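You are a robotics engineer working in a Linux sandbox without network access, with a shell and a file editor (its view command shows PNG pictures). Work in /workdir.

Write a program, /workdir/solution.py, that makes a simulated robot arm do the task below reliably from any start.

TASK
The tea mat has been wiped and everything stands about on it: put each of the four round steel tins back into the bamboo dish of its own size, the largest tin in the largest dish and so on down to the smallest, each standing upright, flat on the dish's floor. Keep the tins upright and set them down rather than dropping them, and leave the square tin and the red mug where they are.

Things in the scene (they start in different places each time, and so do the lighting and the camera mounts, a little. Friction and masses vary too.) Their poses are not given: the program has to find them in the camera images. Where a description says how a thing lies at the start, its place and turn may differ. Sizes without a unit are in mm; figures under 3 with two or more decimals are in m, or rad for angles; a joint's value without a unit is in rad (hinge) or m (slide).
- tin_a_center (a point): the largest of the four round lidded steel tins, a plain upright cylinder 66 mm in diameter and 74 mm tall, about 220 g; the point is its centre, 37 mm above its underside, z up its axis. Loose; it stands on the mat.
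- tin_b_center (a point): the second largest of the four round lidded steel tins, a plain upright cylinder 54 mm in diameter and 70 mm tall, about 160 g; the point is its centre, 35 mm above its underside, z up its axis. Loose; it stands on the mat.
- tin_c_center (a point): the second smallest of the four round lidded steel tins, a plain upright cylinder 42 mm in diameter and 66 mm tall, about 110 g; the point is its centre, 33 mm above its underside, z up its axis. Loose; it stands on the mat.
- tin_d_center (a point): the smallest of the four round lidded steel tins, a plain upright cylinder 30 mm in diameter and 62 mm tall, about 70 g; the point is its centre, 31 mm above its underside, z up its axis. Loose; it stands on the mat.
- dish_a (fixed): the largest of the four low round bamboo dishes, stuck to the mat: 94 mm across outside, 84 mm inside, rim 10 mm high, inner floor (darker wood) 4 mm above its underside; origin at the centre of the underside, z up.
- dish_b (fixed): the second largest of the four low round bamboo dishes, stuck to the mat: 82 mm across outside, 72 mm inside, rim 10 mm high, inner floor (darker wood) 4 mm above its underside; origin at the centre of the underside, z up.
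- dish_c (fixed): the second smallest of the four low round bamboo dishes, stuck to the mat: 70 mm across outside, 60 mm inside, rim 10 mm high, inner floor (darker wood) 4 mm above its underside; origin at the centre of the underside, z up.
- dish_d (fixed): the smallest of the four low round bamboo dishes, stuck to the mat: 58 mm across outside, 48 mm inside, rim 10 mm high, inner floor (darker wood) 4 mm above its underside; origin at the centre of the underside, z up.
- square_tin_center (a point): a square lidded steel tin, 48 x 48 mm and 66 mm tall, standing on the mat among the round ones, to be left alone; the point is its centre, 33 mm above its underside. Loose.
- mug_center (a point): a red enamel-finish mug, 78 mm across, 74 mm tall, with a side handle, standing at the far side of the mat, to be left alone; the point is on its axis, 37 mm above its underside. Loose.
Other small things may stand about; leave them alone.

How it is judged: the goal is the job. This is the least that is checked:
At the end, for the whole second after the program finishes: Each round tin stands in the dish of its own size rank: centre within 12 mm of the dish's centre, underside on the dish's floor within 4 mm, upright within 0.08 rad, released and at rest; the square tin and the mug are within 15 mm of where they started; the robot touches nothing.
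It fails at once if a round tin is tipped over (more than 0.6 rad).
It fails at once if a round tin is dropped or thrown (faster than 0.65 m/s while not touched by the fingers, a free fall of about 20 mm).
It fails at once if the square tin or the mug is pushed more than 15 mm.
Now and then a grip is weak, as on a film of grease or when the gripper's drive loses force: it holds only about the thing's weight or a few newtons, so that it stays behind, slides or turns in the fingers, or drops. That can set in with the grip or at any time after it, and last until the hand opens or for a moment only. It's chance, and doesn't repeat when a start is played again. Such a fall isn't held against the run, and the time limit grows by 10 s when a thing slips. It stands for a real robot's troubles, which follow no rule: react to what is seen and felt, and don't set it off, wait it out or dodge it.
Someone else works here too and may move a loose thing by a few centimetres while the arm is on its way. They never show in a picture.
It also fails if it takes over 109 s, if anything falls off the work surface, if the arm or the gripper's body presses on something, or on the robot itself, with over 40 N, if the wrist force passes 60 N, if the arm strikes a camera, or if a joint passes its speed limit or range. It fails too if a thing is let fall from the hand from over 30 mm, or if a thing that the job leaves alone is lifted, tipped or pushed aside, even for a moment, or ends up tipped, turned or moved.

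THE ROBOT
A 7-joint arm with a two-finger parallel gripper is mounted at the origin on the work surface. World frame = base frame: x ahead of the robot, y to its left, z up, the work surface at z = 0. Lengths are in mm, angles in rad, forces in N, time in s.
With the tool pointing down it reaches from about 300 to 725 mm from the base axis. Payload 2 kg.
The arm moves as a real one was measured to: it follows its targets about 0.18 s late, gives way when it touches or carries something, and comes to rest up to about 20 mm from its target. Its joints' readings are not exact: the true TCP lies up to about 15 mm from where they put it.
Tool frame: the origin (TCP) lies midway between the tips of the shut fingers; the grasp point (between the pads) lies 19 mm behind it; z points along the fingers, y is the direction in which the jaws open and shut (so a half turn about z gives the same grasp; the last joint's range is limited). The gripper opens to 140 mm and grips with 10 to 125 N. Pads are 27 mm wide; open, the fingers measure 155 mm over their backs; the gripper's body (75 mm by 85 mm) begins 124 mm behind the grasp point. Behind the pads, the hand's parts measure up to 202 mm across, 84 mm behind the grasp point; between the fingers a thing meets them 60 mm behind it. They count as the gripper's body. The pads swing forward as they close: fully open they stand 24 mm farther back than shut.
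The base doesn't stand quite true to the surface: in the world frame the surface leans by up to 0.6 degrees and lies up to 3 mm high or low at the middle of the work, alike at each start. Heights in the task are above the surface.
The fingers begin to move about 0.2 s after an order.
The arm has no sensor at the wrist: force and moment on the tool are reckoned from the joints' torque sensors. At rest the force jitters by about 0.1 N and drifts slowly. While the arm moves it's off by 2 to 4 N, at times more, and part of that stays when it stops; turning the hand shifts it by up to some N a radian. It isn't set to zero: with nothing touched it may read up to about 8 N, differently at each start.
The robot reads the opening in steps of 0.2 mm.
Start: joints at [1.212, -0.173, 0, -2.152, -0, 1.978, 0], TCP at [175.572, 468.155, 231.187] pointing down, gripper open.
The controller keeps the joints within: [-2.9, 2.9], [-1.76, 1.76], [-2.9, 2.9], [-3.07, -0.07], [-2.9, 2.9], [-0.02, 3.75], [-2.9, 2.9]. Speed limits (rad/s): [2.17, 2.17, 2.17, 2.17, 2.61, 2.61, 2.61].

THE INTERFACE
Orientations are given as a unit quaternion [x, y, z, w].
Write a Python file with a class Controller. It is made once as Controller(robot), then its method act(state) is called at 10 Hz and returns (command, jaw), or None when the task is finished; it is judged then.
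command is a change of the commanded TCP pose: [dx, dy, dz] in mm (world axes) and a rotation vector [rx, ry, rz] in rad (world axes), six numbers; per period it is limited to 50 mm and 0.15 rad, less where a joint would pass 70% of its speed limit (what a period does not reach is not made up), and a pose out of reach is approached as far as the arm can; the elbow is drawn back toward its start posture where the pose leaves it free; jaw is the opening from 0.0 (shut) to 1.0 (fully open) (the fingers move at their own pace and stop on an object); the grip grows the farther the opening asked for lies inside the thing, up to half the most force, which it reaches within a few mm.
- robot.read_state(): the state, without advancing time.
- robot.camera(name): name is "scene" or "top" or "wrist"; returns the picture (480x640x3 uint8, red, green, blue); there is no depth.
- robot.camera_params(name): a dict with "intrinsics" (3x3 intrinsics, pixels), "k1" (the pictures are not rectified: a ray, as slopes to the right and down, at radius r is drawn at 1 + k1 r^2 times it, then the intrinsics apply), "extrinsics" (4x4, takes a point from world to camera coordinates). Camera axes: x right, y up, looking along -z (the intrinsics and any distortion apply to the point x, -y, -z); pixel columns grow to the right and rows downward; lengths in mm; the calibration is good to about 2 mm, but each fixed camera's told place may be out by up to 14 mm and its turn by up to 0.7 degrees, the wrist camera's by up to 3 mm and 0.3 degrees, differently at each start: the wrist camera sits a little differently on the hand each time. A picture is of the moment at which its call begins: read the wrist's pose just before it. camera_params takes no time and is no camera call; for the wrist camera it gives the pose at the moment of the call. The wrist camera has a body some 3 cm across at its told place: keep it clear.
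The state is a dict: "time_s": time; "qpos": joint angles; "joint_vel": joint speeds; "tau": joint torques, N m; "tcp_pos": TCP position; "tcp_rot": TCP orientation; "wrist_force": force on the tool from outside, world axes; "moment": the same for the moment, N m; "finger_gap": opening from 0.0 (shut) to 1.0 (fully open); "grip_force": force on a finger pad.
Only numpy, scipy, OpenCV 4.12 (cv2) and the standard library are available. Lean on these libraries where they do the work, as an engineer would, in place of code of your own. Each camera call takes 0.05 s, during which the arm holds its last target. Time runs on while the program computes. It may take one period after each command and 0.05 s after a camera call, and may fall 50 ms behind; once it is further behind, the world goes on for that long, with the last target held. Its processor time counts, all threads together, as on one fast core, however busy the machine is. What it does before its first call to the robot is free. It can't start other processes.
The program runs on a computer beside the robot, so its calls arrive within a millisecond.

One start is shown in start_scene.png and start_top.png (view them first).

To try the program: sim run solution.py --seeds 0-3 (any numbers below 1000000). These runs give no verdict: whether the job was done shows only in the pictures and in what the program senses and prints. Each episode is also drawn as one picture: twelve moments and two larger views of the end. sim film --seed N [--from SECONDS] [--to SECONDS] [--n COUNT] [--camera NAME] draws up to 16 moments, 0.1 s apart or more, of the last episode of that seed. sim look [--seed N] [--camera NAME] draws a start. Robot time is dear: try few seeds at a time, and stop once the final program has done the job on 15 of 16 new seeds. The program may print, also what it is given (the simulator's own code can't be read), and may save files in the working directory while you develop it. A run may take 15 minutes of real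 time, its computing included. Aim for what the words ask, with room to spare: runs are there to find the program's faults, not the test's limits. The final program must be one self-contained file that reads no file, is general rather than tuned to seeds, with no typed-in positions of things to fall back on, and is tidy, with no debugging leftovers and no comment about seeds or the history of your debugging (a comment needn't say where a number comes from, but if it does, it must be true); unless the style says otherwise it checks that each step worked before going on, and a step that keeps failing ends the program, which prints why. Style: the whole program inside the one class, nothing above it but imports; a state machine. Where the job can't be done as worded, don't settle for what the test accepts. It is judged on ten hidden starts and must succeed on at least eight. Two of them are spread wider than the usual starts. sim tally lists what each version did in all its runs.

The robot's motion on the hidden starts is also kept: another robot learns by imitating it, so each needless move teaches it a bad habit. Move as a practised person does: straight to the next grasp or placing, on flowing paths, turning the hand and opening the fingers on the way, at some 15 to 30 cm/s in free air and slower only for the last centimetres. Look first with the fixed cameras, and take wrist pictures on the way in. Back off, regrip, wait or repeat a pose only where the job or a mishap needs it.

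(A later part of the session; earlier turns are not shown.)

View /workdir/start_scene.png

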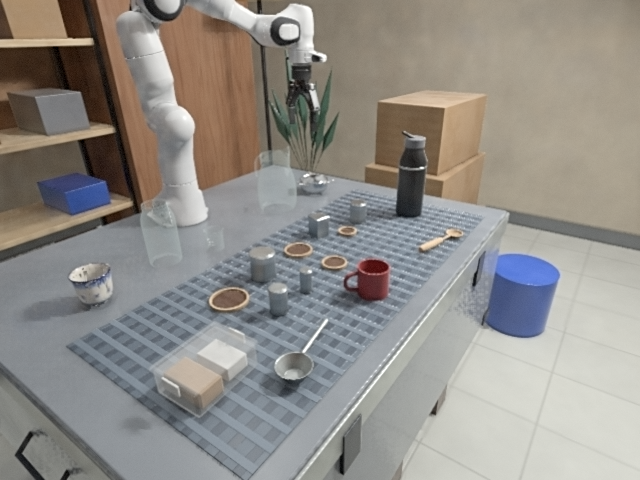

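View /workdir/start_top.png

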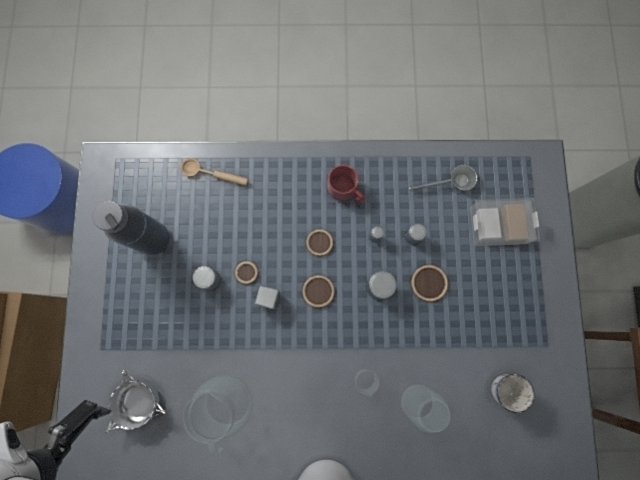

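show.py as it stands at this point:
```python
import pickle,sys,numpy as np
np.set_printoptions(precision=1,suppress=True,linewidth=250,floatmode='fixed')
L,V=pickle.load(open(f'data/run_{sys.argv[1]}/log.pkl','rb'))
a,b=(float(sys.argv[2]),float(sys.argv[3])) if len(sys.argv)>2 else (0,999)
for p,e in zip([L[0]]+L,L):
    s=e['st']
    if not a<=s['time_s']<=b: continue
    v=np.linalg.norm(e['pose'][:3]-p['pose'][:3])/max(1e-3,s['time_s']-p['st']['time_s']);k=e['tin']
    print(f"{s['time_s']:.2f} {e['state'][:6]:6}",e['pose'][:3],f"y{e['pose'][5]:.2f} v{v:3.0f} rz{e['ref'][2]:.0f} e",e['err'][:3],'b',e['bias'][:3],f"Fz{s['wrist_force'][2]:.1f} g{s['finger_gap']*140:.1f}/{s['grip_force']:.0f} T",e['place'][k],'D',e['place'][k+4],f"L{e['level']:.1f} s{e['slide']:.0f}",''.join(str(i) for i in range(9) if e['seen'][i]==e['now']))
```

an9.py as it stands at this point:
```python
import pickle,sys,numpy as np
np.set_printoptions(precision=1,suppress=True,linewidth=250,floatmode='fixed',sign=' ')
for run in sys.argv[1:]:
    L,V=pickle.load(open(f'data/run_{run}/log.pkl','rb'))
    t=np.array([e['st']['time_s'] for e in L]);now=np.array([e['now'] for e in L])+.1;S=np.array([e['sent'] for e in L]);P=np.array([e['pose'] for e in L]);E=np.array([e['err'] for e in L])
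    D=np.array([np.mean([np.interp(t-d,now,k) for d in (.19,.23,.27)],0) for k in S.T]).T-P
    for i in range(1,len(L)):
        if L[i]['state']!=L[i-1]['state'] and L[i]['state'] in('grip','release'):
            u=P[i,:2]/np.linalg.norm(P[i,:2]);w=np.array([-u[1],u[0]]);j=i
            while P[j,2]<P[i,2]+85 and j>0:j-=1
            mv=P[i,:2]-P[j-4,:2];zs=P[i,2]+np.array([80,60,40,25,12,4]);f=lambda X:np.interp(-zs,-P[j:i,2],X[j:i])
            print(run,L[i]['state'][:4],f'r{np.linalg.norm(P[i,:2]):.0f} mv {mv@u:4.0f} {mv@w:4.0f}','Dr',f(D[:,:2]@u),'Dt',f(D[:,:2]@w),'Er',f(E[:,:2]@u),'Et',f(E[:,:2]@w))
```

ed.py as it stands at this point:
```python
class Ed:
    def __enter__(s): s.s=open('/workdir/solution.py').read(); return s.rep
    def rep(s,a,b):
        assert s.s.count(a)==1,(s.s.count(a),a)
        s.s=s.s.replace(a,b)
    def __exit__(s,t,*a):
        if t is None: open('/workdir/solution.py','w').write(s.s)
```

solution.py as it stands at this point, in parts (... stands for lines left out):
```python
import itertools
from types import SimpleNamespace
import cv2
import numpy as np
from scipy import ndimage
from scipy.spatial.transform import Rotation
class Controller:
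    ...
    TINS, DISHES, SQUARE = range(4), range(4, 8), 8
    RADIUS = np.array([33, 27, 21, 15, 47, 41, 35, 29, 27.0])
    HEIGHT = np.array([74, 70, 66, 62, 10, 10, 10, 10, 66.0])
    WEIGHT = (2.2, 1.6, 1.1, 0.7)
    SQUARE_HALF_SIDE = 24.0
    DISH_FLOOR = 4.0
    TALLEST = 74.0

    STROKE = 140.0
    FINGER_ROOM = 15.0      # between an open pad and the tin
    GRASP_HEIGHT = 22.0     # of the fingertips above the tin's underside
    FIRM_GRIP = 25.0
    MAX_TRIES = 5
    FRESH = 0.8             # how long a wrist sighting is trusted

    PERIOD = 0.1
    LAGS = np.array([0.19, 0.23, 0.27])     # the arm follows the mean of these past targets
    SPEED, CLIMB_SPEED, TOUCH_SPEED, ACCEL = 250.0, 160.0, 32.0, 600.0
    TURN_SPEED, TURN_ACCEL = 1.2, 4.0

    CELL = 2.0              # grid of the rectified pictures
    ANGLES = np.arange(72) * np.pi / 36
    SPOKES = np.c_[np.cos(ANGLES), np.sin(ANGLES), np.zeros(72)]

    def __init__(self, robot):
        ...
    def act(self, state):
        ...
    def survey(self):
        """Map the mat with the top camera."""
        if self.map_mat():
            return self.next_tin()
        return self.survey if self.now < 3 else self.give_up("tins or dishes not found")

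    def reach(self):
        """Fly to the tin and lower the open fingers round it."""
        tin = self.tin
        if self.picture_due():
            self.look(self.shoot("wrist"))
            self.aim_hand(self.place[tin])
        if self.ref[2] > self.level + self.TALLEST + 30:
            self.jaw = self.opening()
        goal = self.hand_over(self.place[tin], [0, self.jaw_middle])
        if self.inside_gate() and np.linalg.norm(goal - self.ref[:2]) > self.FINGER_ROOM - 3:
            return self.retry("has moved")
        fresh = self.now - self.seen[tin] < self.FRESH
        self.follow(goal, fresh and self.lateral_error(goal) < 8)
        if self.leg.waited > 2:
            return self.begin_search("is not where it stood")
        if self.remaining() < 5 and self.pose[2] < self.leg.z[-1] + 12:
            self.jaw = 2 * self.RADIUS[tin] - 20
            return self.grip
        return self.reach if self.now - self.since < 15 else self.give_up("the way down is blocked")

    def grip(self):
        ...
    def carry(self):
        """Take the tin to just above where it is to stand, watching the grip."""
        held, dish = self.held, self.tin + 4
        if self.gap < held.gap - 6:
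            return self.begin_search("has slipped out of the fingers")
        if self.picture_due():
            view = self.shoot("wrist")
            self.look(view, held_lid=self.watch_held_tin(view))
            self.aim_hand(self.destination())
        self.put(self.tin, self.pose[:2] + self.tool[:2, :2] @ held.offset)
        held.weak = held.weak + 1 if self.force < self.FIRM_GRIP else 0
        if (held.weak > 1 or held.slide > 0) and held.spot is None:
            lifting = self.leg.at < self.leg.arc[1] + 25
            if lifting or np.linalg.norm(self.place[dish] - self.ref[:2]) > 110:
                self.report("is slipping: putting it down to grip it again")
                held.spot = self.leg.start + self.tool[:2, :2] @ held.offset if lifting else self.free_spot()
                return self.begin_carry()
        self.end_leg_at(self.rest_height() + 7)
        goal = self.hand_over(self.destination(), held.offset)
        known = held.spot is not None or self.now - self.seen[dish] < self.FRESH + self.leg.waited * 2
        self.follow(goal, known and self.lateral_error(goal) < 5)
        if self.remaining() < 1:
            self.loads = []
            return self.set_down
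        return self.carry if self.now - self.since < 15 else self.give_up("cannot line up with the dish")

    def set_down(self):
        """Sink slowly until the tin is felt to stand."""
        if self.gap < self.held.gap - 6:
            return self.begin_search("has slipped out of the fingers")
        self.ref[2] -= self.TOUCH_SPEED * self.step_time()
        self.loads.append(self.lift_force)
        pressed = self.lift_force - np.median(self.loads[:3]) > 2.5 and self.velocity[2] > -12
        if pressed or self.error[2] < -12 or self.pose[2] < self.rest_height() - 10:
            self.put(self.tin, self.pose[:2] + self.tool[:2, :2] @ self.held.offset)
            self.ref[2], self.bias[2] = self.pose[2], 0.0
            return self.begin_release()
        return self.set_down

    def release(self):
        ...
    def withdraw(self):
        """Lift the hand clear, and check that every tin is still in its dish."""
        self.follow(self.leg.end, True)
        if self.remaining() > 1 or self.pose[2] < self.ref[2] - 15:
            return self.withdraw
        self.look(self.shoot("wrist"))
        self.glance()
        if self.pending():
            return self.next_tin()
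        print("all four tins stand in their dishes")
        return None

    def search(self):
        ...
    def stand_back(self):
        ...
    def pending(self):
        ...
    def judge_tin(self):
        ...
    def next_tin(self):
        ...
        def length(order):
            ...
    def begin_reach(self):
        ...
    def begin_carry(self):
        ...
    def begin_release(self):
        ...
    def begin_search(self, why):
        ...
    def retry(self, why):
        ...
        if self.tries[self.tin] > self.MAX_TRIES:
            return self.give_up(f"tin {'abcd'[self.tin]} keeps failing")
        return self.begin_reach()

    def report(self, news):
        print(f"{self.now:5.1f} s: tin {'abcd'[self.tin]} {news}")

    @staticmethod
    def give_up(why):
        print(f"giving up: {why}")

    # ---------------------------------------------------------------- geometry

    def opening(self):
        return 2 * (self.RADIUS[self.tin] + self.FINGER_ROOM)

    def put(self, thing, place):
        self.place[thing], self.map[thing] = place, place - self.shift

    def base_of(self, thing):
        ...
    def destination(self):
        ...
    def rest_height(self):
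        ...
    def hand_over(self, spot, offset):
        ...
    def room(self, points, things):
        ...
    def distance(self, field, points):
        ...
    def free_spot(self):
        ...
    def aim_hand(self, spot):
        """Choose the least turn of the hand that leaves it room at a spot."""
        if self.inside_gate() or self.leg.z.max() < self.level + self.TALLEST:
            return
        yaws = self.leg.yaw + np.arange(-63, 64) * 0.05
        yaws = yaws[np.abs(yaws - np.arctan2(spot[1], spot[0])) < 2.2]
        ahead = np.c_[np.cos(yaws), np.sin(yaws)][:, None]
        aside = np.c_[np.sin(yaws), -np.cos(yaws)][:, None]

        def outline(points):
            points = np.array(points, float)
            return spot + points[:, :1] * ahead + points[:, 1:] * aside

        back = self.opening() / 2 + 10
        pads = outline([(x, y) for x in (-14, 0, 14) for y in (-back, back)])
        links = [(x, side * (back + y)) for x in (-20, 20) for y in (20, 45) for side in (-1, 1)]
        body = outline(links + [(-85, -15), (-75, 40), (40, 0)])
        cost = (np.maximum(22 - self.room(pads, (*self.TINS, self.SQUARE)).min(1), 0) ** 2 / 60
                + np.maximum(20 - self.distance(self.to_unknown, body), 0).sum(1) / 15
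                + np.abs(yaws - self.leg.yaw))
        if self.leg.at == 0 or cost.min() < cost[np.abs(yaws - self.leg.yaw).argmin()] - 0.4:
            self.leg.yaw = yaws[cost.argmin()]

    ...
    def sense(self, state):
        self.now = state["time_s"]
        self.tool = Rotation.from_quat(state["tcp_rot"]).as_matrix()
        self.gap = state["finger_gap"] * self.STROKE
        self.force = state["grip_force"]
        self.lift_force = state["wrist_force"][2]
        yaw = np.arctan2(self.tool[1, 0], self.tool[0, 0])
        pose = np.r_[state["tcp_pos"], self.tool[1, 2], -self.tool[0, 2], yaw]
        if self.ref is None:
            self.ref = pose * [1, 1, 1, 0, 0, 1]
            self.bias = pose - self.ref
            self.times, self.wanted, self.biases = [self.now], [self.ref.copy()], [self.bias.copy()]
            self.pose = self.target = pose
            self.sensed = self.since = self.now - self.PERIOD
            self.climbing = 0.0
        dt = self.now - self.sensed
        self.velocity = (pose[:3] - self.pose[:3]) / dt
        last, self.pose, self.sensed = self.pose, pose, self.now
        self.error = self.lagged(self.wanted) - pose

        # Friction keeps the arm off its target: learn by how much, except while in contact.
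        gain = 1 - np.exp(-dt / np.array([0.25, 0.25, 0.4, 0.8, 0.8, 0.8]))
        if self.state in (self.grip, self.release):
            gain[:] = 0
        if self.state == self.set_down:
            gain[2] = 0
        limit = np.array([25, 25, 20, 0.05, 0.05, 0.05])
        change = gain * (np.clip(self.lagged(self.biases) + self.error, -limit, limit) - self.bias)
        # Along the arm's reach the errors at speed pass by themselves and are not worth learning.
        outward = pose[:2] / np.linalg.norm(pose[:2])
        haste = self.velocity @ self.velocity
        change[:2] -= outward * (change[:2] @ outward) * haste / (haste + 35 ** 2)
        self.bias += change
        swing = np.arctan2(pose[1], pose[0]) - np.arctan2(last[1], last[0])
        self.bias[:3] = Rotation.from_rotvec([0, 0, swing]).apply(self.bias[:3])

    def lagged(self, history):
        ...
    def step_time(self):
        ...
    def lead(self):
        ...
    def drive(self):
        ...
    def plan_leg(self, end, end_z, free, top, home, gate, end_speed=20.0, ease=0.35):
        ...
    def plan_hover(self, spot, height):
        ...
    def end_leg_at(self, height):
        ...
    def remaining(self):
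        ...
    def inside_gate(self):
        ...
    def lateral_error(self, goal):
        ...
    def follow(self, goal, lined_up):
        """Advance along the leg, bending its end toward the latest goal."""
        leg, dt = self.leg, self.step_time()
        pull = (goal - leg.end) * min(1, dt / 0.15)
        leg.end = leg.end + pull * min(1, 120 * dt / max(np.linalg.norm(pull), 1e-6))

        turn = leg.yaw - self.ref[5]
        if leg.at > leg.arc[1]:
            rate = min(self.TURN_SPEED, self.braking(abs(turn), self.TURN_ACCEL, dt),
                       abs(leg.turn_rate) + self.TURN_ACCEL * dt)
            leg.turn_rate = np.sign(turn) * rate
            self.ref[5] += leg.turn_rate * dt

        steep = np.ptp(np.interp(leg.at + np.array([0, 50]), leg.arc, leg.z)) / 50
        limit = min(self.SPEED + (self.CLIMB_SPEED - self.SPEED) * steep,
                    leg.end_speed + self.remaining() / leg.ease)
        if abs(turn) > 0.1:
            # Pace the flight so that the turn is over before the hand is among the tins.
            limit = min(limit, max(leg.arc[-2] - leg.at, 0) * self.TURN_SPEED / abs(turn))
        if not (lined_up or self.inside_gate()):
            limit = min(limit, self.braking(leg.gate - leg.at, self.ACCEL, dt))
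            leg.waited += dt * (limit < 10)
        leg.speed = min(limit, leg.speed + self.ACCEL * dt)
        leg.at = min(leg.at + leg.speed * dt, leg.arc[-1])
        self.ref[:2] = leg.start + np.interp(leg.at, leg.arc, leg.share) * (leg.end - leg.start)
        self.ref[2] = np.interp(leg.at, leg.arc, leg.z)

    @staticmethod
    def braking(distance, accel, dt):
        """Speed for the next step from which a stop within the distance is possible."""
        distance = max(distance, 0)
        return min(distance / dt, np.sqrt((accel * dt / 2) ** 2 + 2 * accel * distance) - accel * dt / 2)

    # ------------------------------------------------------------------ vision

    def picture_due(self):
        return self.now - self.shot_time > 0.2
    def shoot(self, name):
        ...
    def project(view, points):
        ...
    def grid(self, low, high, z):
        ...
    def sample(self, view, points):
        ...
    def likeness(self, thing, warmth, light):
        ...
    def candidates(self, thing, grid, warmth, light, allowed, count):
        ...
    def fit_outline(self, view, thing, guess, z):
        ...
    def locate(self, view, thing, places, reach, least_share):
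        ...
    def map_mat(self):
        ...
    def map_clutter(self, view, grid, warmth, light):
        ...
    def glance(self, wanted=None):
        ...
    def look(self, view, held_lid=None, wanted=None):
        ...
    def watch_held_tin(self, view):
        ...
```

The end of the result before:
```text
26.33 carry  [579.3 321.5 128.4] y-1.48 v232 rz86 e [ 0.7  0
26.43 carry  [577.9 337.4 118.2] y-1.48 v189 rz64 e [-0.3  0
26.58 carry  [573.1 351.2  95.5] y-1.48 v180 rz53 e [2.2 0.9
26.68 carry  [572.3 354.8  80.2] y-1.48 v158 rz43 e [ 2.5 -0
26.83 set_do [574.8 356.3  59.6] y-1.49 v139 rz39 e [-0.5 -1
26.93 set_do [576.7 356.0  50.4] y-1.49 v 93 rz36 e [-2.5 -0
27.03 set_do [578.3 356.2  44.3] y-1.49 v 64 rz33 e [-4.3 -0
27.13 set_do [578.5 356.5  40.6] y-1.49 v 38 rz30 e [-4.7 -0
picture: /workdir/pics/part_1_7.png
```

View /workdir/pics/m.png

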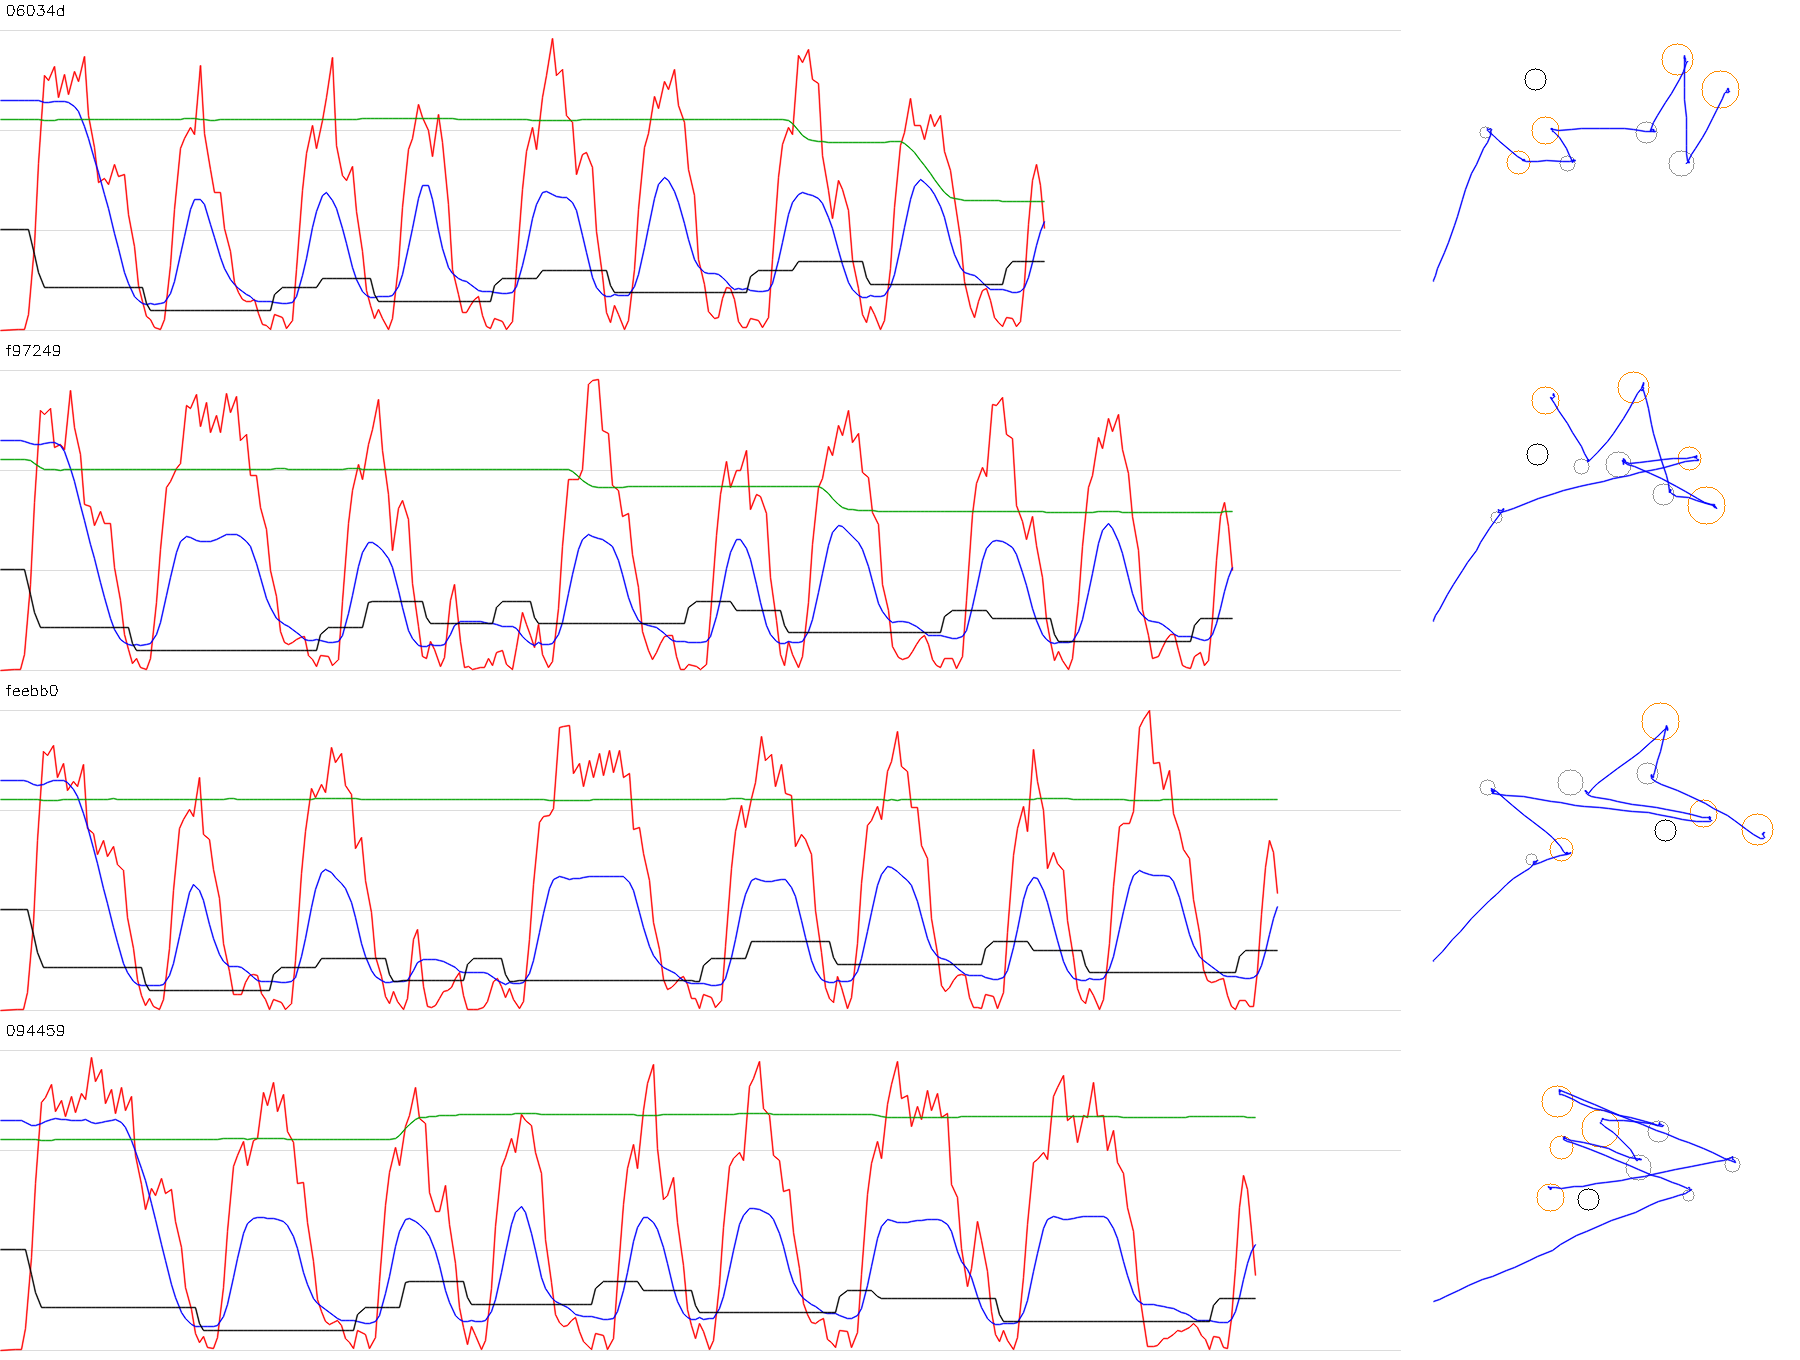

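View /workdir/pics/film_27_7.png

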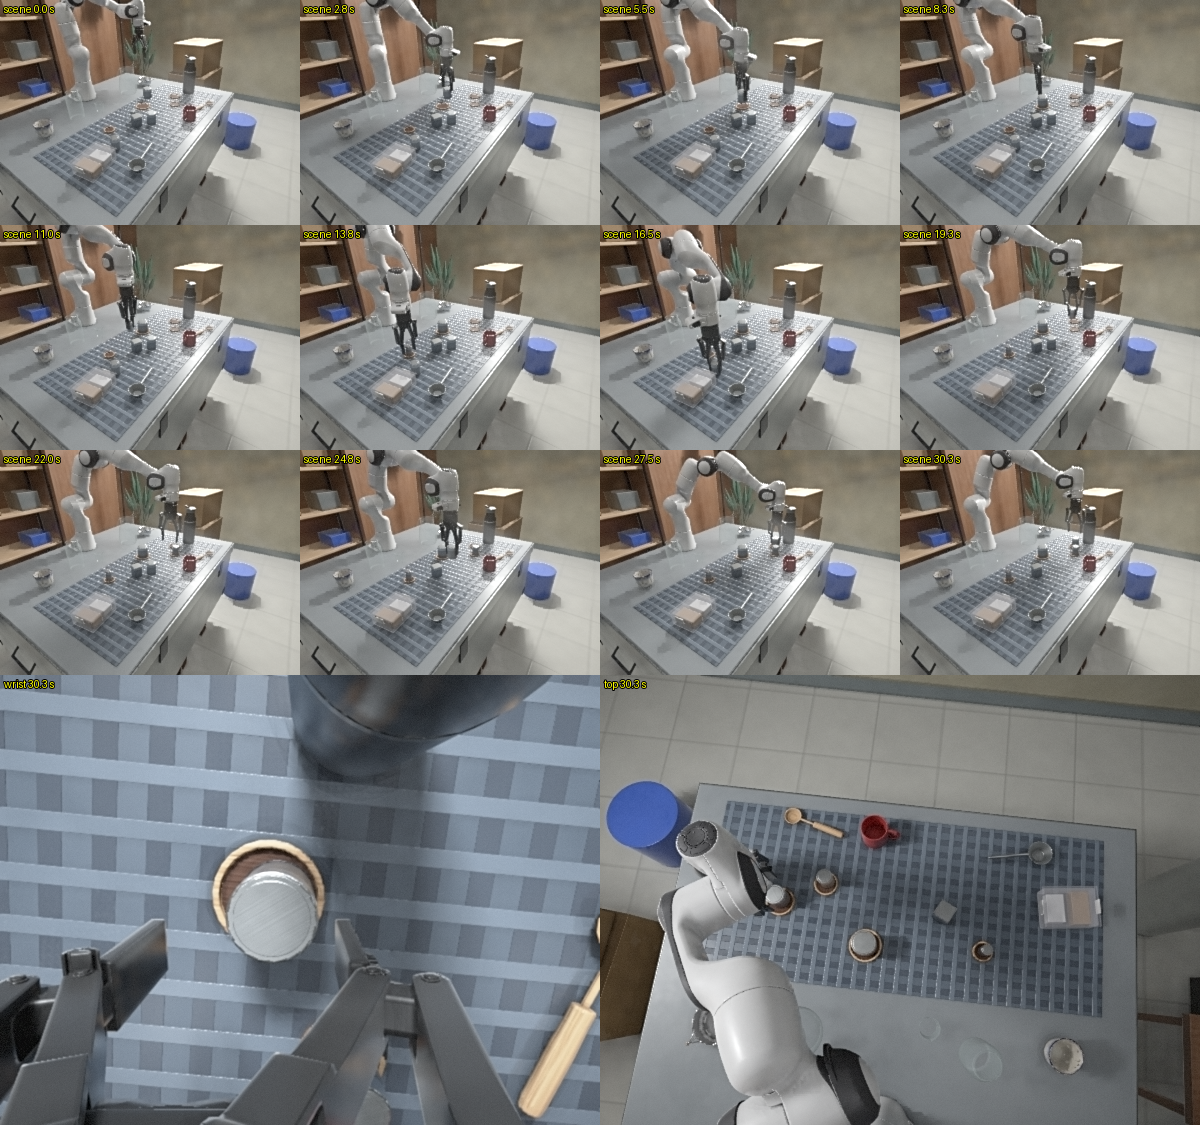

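```bash
cd /workdir; python3 show.py 094459 27.3 30.4 | cut -c1-200; python3 show.py f97249 21.2 23.3| cut -c1-200;  python3 an9.py 094459 06034d f97249 feebb0 | grep rele
```

```text
27.34 carry  [439.5  36.8 133.9] y1.67 v267 rz130 e [ 1.7  4.2 -1.0] b [ 1.8 -6.6  3.7] Fz-2.8 g40.0/62 T [440.4  35.8] D [425.2 167.5] L1.4 s0 
27.44 carry  [436.7  60.0 133.9] y1.67 v233 rz121 e [ 1.1  5.0 -1.0] b [ 2.0 -5.5  3.6] Fz-2.8 g40.0/62 T [437.6  58.9] D [424.5 169.0] L1.4 s0 4
27.59 carry  [431.1  94.6 133.0] y1.67 v234 rz110 e [ 4.0  3.7 -1.2] b [ 2.3 -4.8  3.3] Fz-3.2 g40.0/62 T [432.0  93.6] D [424.5 169.0] L1.4 s0 
27.69 carry  [429.1 114.4 131.5] y1.67 v200 rz88 e [ 2.6  6.1 -3.0] b [ 2.1 -3.5  2.7] Fz-2.3 g40.0/62 T [430.0 113.4] D [427.3 169.2] L1.4 s0 37
27.84 carry  [426.5 145.8 121.7] y1.67 v220 rz74 e [ 0.2  4.2 -3.4] b [ 2.0 -2.4  1.9] Fz-1.8 g40.0/62 T [427.4 144.8] D [427.3 169.2] L1.4 s0 
27.94 carry  [426.8 161.2 111.1] y1.66 v187 rz59 e [-1.5  0.8 -4.3] b [ 2.2 -2.6  1.3] Fz-0.8 g40.0/62 T [427.7 160.2] D [426.8 172.4] L1.4 s1 3678
28.09 carry  [427.9 175.0  88.5] y1.66 v176 rz51 e [-1.6 -5.2 -3.4] b [ 3.1 -4.6  0.6] Fz-1.3 g40.0/62 T [428.8 173.9] D [426.8 172.4] L1.4 s1 
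28.19 carry  [428.8 177.5  74.6] y1.66 v142 rz45 e [-2.5 -6.7 -2.0] b [ 3.4 -5.5  0.4] Fz-1.1 g40.0/62 T [429.7 176.4] D [426.6 173.2] L1.1 s0 3678
28.34 carry  [429.2 178.2  56.9] y1.65 v118 rz45 e [-3.2 -5.0  0.6] b [ 3.4 -5.9  0.8] Fz-1.1 g40.0/62 T [430.1 177.2] D [426.6 173.2] L1.1 s0 
28.44 carry  [429.4 178.1  49.9] y1.65 v 70 rz45 e [-3.5 -4.5  0.8] b [ 3.3 -6.5  0.9] Fz-1.4 g40.0/62 T [430.3 177.0] D [426.6 173.9] L1.1 s0 3678
28.59 carry  [429.8 177.9  45.4] y1.66 v 30 rz45 e [-4.0 -3.7 -0.2] b [ 2.3 -7.4  0.7] Fz-1.3 g40.0/62 T [430.7 176.9] D [426.6 173.9] L1.1 s0 
28.69 carry  [430.0 178.3  45.4] y1.66 v  4 rz45 e [-4.3 -3.9 -0.4] b [ 1.3 -8.2  0.7] Fz-1.3 g40.0/62 T [430.9 177.2] D [426.5 174.2] L1.1 s0 3678
28.84 carry  [430.1 178.8  45.3] y1.66 v  3 rz45 e [-4.5 -3.9 -0.4] b [ 0.1 -9.3  0.6] Fz-1.0 g40.0/62 T [431.0 177.7] D [426.5 174.2] L1.1 s0 
28.94 carry  [429.9 178.8  45.0] y1.66 v  5 rz45 e [-4.2 -3.8 -0.1] b [-0.6 -9.9  0.6] Fz-0.8 g40.0/62 T [430.8 177.7] D [426.4 174.1] L1.1 s0 3678
29.09 carry  [428.9 178.2  43.8] y1.66 v 11 rz40 e [-3.3 -2.9  1.2] b [ -1.3 -10.6   1.0] Fz-0.9 g40.0/62 T [429.8 177.1] D [426.4 174.1] L1.1 s0 
29.19 carry  [428.3 177.7  43.0] y1.66 v 11 rz38 e [-2.7 -2.5  1.9] b [ -1.7 -10.9   1.3] Fz-1.0 g40.0/62 T [429.2 176.6] D [426.4 174.2] L1.1 s0 3678
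29.34 set_do [427.7 176.5  41.1] y1.66 v 15 rz34 e [-2.2 -1.4  2.6] b [ -2.2 -11.1   1.3] Fz-0.4 g40.0/62 T [429.2 176.6] D [426.4 174.2] L1.1 s0 
29.44 set_do [426.8 175.7  39.5] y1.66 v 19 rz31 e [-1.3 -0.5  0.6] b [ -2.3 -11.1   1.3] Fz-0.2 g40.0/62 T [429.2 176.6] D [426.4 174.2] L1.1 s0 
29.54 set_do [426.1 175.0  38.0] y1.66 v 19 rz28 e [-0.6  0.2  0.1] b [ -2.4 -10.9   1.3] Fz-0.1 g40.0/62 T [429.2 176.6] D [426.4 174.2] L1.1 s0 
29.64 set_do [425.4 174.3  36.2] y1.66 v 20 rz25 e [ 0.1  0.9 -0.9] b [ -2.3 -10.7   1.3] Fz-0.3 g40.0/62 T [429.2 176.6] D [426.4 174.2] L1.1 s0 
29.74 set_do [424.7 173.9  34.1] y1.66 v 22 rz22 e [ 0.8  1.3 -2.0] b [ -2.1 -10.4   1.3] Fz-0.5 g40.0/62 T [429.2 176.6] D [426.4 174.2] L1.1 s0 
29.84 set_do [424.4 173.9  31.5] y1.66 v 27 rz18 e [ 1.1  1.4 -2.5] b [ -2.0 -10.2   1.3] Fz-0.6 g40.0/62 T [429.2 176.6] D [426.4 174.2] L1.1 s0 
29.94 set_do [424.8 173.9  29.3] y1.66 v 22 rz15 e [ 0.7  1.3 -3.5] b [ -1.9 -10.0   1.3] Fz2.1 g40.0/62 T [429.2 176.6] D [426.4 174.2] L1.1 s0 
30.04 set_do [426.2 174.3  29.2] y1.66 v 15 rz29 e [-0.7  1.0 -6.7] b [-2.2 -9.8  0.0] Fz5.0 g40.0/62 T [427.1 173.2] D [426.4 174.2] L1.1 s0 
30.14 releas [427.2 174.6  29.2] y1.66 v 11 rz29 e [-1.7  0.6 -9.9] b [-2.2 -9.8  0.0] Fz5.1 g40.0/62 T [427.1 173.2] D [426.4 174.2] L1.1 s0 
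30.24 releas [427.2 174.6  29.3] y1.66 v  1 rz29 e [ -1.7   0.6 -12.5] b [-2.2 -9.8  0.0] Fz3.4 g40.0/62 T [427.1 173.2] D [426.4 174.2] L1.1 s0 
30.34 releas [426.1 174.4  28.5] y1.66 v 14 rz29 e [-0.6  0.9 -4.0] b [-2.2 -9.8  0.0] Fz-0.1 g62.5/0 T [426.8 172.2] D [426.2 175.1] L0.8 s0 2678
21.21 carry  [591.1 -83.9 137.6] y0.21 v259 rz127 e [ 1.8 -2.6 -3.1] b [-1.6 -1.6 -4.9] Fz-1.6 g52.2/63 T [592.2 -84.2] D [697.3 -59.2] L2.1 s1 
21.31 carry  [612.8 -78.2 133.1] y0.20 v228 rz112 e [ 3.3 -2.0  0.9] b [-1.6 -1.7 -4.5] Fz-1.7 g52.2/63 T [613.8 -78.5] D [695.5 -58.5] L2.1 s3 37
21.46 carry  [646.8 -70.1 127.1] y0.19 v236 rz98 e [ 1.9 -2.0  3.4] b [-1.5 -2.2 -3.6] Fz-1.4 g52.2/63 T [647.8 -70.4] D [695.5 -58.5] L2.1 s3 
21.56 carry  [664.8 -65.4 120.4] y0.19 v198 rz76 e [ 2.3 -1.4  4.2] b [-1.5 -2.4 -2.9] Fz-0.8 g52.2/63 T [665.9 -65.7] D [695.5 -58.5] L2.1 s2 
21.71 carry  [686.9 -58.4 103.3] y0.18 v192 rz66 e [-0.2 -2.0  6.0] b [-1.5 -3.1 -1.5] Fz0.6 g52.2/63 T [688.0 -58.7] D [695.5 -58.5] L2.1 s2 
21.81 carry  [690.7 -55.4  88.3] y0.18 v158 rz53 e [ 2.2 -3.2  7.0] b [-1.5 -3.8 -0.4] Fz0.0 g52.2/63 T [691.7 -55.7] D [700.2 -58.5] L2.1 s4 5
21.96 carry  [688.0 -54.5  66.7] y0.18 v145 rz48 e [ 6.4 -3.7  7.7] b [-1.4 -4.7  1.3] Fz-2.1 g52.2/63 T [689.0 -54.8] D [700.2 -58.5] L2.1 s4 
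22.06 carry  [688.5 -55.7  58.2] y0.17 v 86 rz46 e [ 6.8 -2.5  6.1] b [-1.1 -4.9  2.1] Fz-1.6 g52.2/63 T [689.5 -56.0] D [700.2 -57.7] L2.1 s3 5
22.21 carry  [691.6 -57.7  50.0] y0.17 v 60 rz46 e [ 7.4 -0.4  2.3] b [-0.3 -4.5  2.2] Fz-2.1 g52.2/63 T [692.6 -58.0] D [700.2 -57.7] L2.1 s3 
22.31 carry  [692.5 -58.2  47.9] y0.17 v 24 rz46 e [ 6.6  0.2 -0.2] b [ 0.9 -4.4  1.9] Fz-1.5 g52.2/63 T [693.6 -58.6] D [700.2 -56.8] L2.1 s3 5
22.46 carry  [694.4 -57.8  48.1] y0.17 v 13 rz42 e [ 4.8  0.5 -1.6] b [ 2.1 -4.3  1.5] Fz-1.5 g52.2/63 T [695.5 -58.2] D [700.2 -56.8] L2.1 s3 
22.56 carry  [695.2 -57.2  48.2] y0.17 v 11 rz40 e [ 3.9  0.0 -1.7] b [ 2.6 -4.4  1.3] Fz-1.7 g52.2/63 T [696.3 -57.5] D [700.2 -56.8] L2.1 s1 5
22.71 set_do [696.9 -56.7  47.5] y0.17 v 12 rz37 e [ 2.3  0.2 -2.2] b [ 2.9 -4.3  1.3] Fz-1.2 g52.2/63 T [696.3 -57.5] D [700.2 -56.8] L2.1 s1 
22.81 set_do [697.6 -56.7  45.8] y0.17 v 18 rz34 e [ 1.5  0.2 -3.8] b [ 3.1 -4.2  1.3] Fz-0.5 g52.2/63 T [696.3 -57.5] D [700.2 -56.8] L2.1 s1 
22.91 set_do [698.4 -57.1  43.5] y0.17 v 25 rz31 e [ 0.7  0.6 -2.9] b [ 3.1 -4.1  1.3] Fz-0.7 g52.2/63 T [696.3 -57.5] D [700.2 -56.8] L2.1 s1 
23.01 set_do [699.2 -57.6  40.5] y0.17 v 31 rz27 e [-0.1  1.1 -2.5] b [ 3.1 -3.8  1.3] Fz-0.1 g52.2/63 T [696.3 -57.5] D [700.2 -56.8] L2.1 s1 
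23.11 set_do [699.9 -57.9  37.2] y0.17 v 34 rz24 e [-0.7  1.5 -2.3] b [ 3.0 -3.5  1.3] Fz0.1 g52.2/63 T [696.3 -57.5] D [700.2 -56.8] L2.1 s1 
23.21 set_do [700.4 -58.1  34.7] y0.17 v 25 rz21 e [-1.3  1.7 -3.1] b [ 2.7 -3.1  1.3] Fz1.9 g52.2/63 T [696.3 -57.5] D [700.2 -56.8] L2.1 s1 
094459 rele r557 mv  102  142 Dr [ 6.0  9.0  8.8  5.6  3.8  4.1] Dt [-0.7  1.6  3.4  1.9  0.9  0.4] Er [ 3.0  4.2  4.2  1.5 -0.5 -0.2] Et [ 0.5  0.1 -0.3 -2.7 -2.5 -1.3]
094459 rele r583 mv   99   78 Dr [ 8.2  8.9  7.5  7.1  4.5  4.0] Dt [-15.1 -13.6 -11.4 -12.5 -13.4 -13.6] Er [ 6.7  6.1  4.9  4.0  1.1 -0.1] Et [-3.7 -4.5 -2.9 -3.1 -2.0 -0.6]
094459 rele r660 mv   88  135 Dr [ 1.8  6.3  7.9  6.5  3.3  2.0] Dt [-15.5 -13.7 -12.4 -11.8 -11.1 -11.4] Er [ 0.7  2.8  4.1  2.7 -0.7 -2.0] Et [-1.5 -1.1 -1.4 -1.3  0.3  0.1]
094459 rele r461 mv   41  132 Dr [ 2.4  3.1  1.5  1.5 -1.9  0.2] Dt [-8.3 -9.5 -8.4 -8.0 -9.5 -8.4] Er [-1.3 -3.4 -4.8 -4.9 -2.6  1.3] Et [ 0.9 -4.1 -4.7 -3.2 -0.5  0.9]
06034d rele r508 mv  -94  -47 Dr [-0.4  4.2  5.8  5.3  4.4  4.4] Dt [-1.3 -2.0 -1.6 -1.3 -0.9 -0.4] Er [ 3.7  2.2  2.5  1.9  0.9  0.5] Et [-1.9 -1.0  0.4  1.2  1.0  0.8]
06034d rele r542 mv   87   27 Dr [  8.3  10.3   9.0   7.5   4.5   4.6] Dt [ 4.0  4.4  5.0  4.0  4.4  4.1] Er [ 5.8  6.3  5.6  4.3  1.1  0.6] Et [ 2.8  1.9  0.7 -1.1  0.1 -0.3]
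06034d rele r690 mv  141  -36 Dr [  7.7   8.9  11.6  12.3   7.3   8.1] Dt [ 4.2  4.0  3.6  3.0  2.4  2.0] Er [ 3.7  3.3  6.8  8.4  1.4  1.4] Et [ 5.3  4.5  3.4  1.8 -0.2 -0.6]
06034d rele r659 mv  153  -22 Dr [  7.1  10.6  13.3  11.6   7.9   8.6] Dt [ 0.4  0.7  1.1  0.6  3.0  3.5] Er [ 0.9  3.1  6.3  5.4  0.9  1.0] Et [ 0.1  0.2  0.9  0.1  2.8  1.8]
f97249 rele r573 mv   81 -122 Dr [  8.1  10.4   7.9   5.9   5.2   5.5] Dt [ 5.3  5.4  4.2  1.6  2.1  2.1] Er [ 5.1  5.7  4.2  2.1  0.9  0.8] Et [ 2.0  4.7  4.9  0.8  0.1  0.1]
f97249 rele r534 mv   43  -25 Dr [  3.4  10.3  11.2   9.2   6.9   5.6] Dt [ 5.4  2.1  1.8  1.7  0.2 -0.6] Er [ 3.4  5.9  6.7  5.9  3.2  1.4] Et [ 1.0  0.4  2.8  3.7  1.1 -0.9]
f97249 rele r492 mv   10 -145 Dr [ 5.4  6.7  7.6  7.8  6.6  7.0] Dt [ 2.3  1.8  2.3  1.8  1.6  1.8] Er [ 0.9  0.6  1.6  1.9  0.1  0.5] Et [ 1.6  4.2  5.7  4.3  0.5  0.5]
f97249 rele r704 mv  144   49 Dr [  5.1   7.0  10.0  11.1   9.1   7.9] Dt [-5.6 -6.1 -6.1 -5.4 -3.9 -2.8] Er [ 1.6  1.4  5.1  7.0  1.9 -0.6] Et [-1.5 -2.6 -3.1 -2.1  0.4  1.3]
f97249 rele r698 mv  144   46 Dr [ 5.6  7.2  9.5  9.6  5.2  5.4] Dt [-3.4 -4.3 -4.7 -4.0 -4.8 -4.7] Er [ 1.6  1.4  4.6  5.7  0.0  0.0] Et [-5.6 -6.6 -6.4 -4.7 -1.3 -0.7]
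feebb0 rele r438 mv   -1  -88 Dr [ 1.7  5.1  5.7  5.6  4.0  4.7] Dt [ 0.6  0.6  0.8  2.3  2.1  2.3] Er [ 2.5  2.2  2.3  2.4  0.0  0.6] Et [ 0.1  3.9  5.7  6.0  0.6  0.4]
feebb0 rele r635 mv  160   78 Dr [ 2.0  4.9  7.0  7.7  6.4  5.1] Dt [ 3.1  4.2  5.2  5.8  6.2  6.5] Er [-1.0 -0.1  2.5  3.6  2.5  1.2] Et [ 0.3 -0.1 -0.1  0.1  0.3  0.7]
feebb0 rele r543 mv   47 -122 Dr [ 11.6  11.3   8.7   7.2   6.1   6.4] Dt [ 5.2  4.2  3.3  1.5  1.9  2.1] Er [ 8.1  6.0  3.7  2.0  0.5  0.5] Et [-0.1  1.7  2.2  0.1 -0.0  0.3]
feebb0 rele r705 mv  112 -105 Dr [  5.2   8.7  10.4   8.8   5.5   6.0] Dt [ 6.5  5.2  4.4  4.3  4.4  4.3] Er [ 2.6  3.7  6.6  5.3  1.0  1.1] Et [ 0.6  0.9  1.7  2.2  0.2 -0.3]
feebb0 rele r581 mv   31 -134 Dr [ 11.7  11.2   8.4   7.2   6.6   6.8] Dt [ 6.0  4.6  3.8  2.0  1.6  2.3] Er [ 9.3  7.0  4.4  3.0  2.1  1.7] Et [ 3.0  3.9  3.8  1.1 -0.7  0.5]
```

```bash
cd /workdir; python3 - <<'E'
from ed import Ed
with Ed() as rep:
    rep("FIRM_GRIP = 25.0","FIRM_GRIP = 40.0")
    rep("TURN_SPEED, TURN_ACCEL = 1.2, 4.0","TURN_SPEED, TURN_ACCEL = 0.9, 3.0")
    rep('''        if self.picture_due():
            self.look(self.shoot("wrist"))
            self.aim_hand(self.place[tin])
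''','''        if self.picture_due() and np.linalg.norm(self.place[tin] - self.pose[:2]) < 150:
            self.look(self.shoot("wrist"))
            self.aim_hand(self.place[tin])
''')
    rep('''            return self.retry("has moved")
''','''            return self.retry("has moved")
        if self.inside_gate() and self.error[2] < -14:
            return self.retry("cannot be reached: a finger has met something")
        self.end_leg_at(self.base_of(tin) + self.GRASP_HEIGHT)
''')
    rep("self.lateral_error(goal) < 5","self.lateral_error(goal) < 6")
    rep('''        if pressed or self.error[2] < -12 or self.pose[2] < self.rest_height() - 10:
''','''        # A weak grip feels nothing: the fingers then slide down along the standing tin.
        lowest = max(self.rest_height() - self.held.slide - 13, self.level + 14)
        if pressed or self.error[2] < -12 or self.pose[2] < lowest:
''')
    rep("if self.remaining() > 1 or self.pose[2] < self.ref[2] - 15:","if self.remaining() > 1 or self.velocity[2] > 30:")
    rep("< 2.2]","< 2.4]")
    rep('''        links = [(x, side * (back + y)) for x in (-20, 20) for y in (20, 45) for side in (-1, 1)]
        body = outline(links + [(-85, -15), (-75, 40), (40, 0)])
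''','''        links = outline([(x, side * (back + y)) for x in (-20, 20) for y in (20, 45) for side in (-1, 1)])
        camera = outline([self.camera_mount])
''')
    rep('''                + np.maximum(20 - self.distance(self.to_unknown, body), 0).sum(1) / 15
''','''                + np.maximum(20 - self.distance(self.to_unknown, links), 0).sum(1) / 15
                + np.maximum(55 - self.distance(self.to_unknown, camera), 0).sum(1) / 12
''')
    rep('''        """Map the mat with the top camera."""
''','''        """Map the mat with the top camera."""
        eye = np.linalg.inv(self.robot.camera_params("wrist")["extrinsics"])[:3, 3]
        self.camera_mount = (eye - self.pose[:3]) @ self.tool[:, :2]
''')
    rep('''            self.climbing = 0.0
''','''            self.climbing = 0.0
        pose[5] = np.unwrap([self.ref[5], yaw])[1]
''')
    rep("limit = np.array([25, 25, 20, 0.05, 0.05, 0.05])","limit = np.array([35, 35, 25, 0.06, 0.06, 0.2])")
    rep('''        if leg.at > leg.arc[1]:
            rate = min(self.TURN_SPEED, self.braking(abs(turn), self.TURN_ACCEL, dt),
                       abs(leg.turn_rate) + self.TURN_ACCEL * dt)
            leg.turn_rate = np.sign(turn) * rate
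            self.ref[5] += leg.turn_rate * dt

''','')
    rep('''        self.ref[2] = np.interp(leg.at, leg.arc, leg.z)
''','''        self.ref[2] = np.interp(leg.at, leg.arc, leg.z)

        if leg.at > leg.arc[1]:
            leg.turn_rate = min(self.TURN_SPEED, self.braking(abs(turn), self.TURN_ACCEL, dt),
                                leg.turn_rate + self.TURN_ACCEL * dt)
            # The last joint also undoes the swing of the base, and must not be asked too much.
            swing = self.bearing(self.ref) - self.bearing(self.wanted[-1])
            self.ref[5] += np.clip(np.sign(turn) * leg.turn_rate * dt, swing - 0.16, swing + 0.16)
''')
    rep("swing = np.arctan2(pose[1], pose[0]) - np.arctan2(last[1], last[0])","swing = self.bearing(pose) - self.bearing(last)")
    rep("np.arctan2(spot[1], spot[0])","self.bearing(spot)")
    rep('''    def opening(self):''','''    @staticmethod
    def bearing(point):
        return np.arctan2(point[1], point[0])

    def opening(self):''')
E
cat > inj.py <<'E'
Dev = Controller
class Controller(Dev):
    """first tin: slack jaw in mid carry; later tins: dropped once in mid carry"""
    done=None; on=None
    def inject(s,out):
        if out is None: return out
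        if s.done is None: s.done=set()
        if s.on is None and s.state==s.carry and s.tin not in s.done and s.leg.at>s.leg.arc[1]+70:
            s.on='slack' if not s.done else 'drop'; s.done.add(s.tin); s.t0=s.now; print(round(s.now,1),'INJECT',s.on,s.tin)
        if s.on=='slack':
            if s.state in (s.carry,s.set_down): return out[0],(s.held.gap+1.0)/140
            s.on=None
        if s.on=='drop':
            if s.now-s.t0<0.25: return out[0],(s.held.gap+3.5)/140
            if s.state!=s.carry: s.on=None
        return out
E
cat solution.py devtail.py inj.py > dev_inj.py; sim run dev_inj.py --seeds 7,15,16
```

```text
seed 7: ran (18.64 s, 0.24 s of it while the program computed)
  peaks (forces smoothed over 0.04 s; joint_speed as a share of its limit): {'wrist_N': 11.5, 'joint_speed': 0.48}
  printed:
    /workdir/data/run_f3dfde
    4.5 INJECT slack 0
      7.1 s: tin a stands 0.4 mm from its dish's centre
    11.0 INJECT drop 3
     11.6 s: tin d has slipped out of the fingers
    giving up: tin d is nowhere to be seen standing
seed 15: ran (18.63 s, 0.23 s of it while the program computed)
  peaks (forces smoothed over 0.04 s; joint_speed as a share of its limit): {'wrist_N': 11.78, 'joint_speed': 0.27}
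  printed:
    /workdir/data/run_5fef31
    5.3 INJECT slack 1
      8.0 s: tin b stands 1.3 mm from its dish's centre
    11.6 INJECT drop 3
     12.1 s: tin d is slipping: putting it down to grip it again
     12.2 s: tin d has slipped out of the fingers
    giving up: tin d is nowhere to be seen standing
seed 16: ran (18.57 s, 0.28 s of it while the program computed)
  peaks (forces smoothed over 0.04 s; joint_speed as a share of its limit): {'wrist_N': 8.53, 'joint_speed': 0.51}; upsets: ['tin_a was moved 20 mm at 1.7 s']
  printed:
    /workdir/data/run_cb1865
    4.7 INJECT slack 0
      7.6 s: tin a stands 1.1 mm from its dish's centre
    11.2 INJECT drop 2
     11.7 s: tin c is slipping: putting it down to grip it again
     11.8 s: tin c has slipped out of the fingers
    giving up: tin c is nowhere to be seen standing
seed 7 drawn, picture: /workdir/pics/film_38_7.png
seed 15 drawn, picture: /workdir/pics/film_38_15.png
seed 16 drawn, picture: /workdir/pics/film_38_16.png
3 run
```

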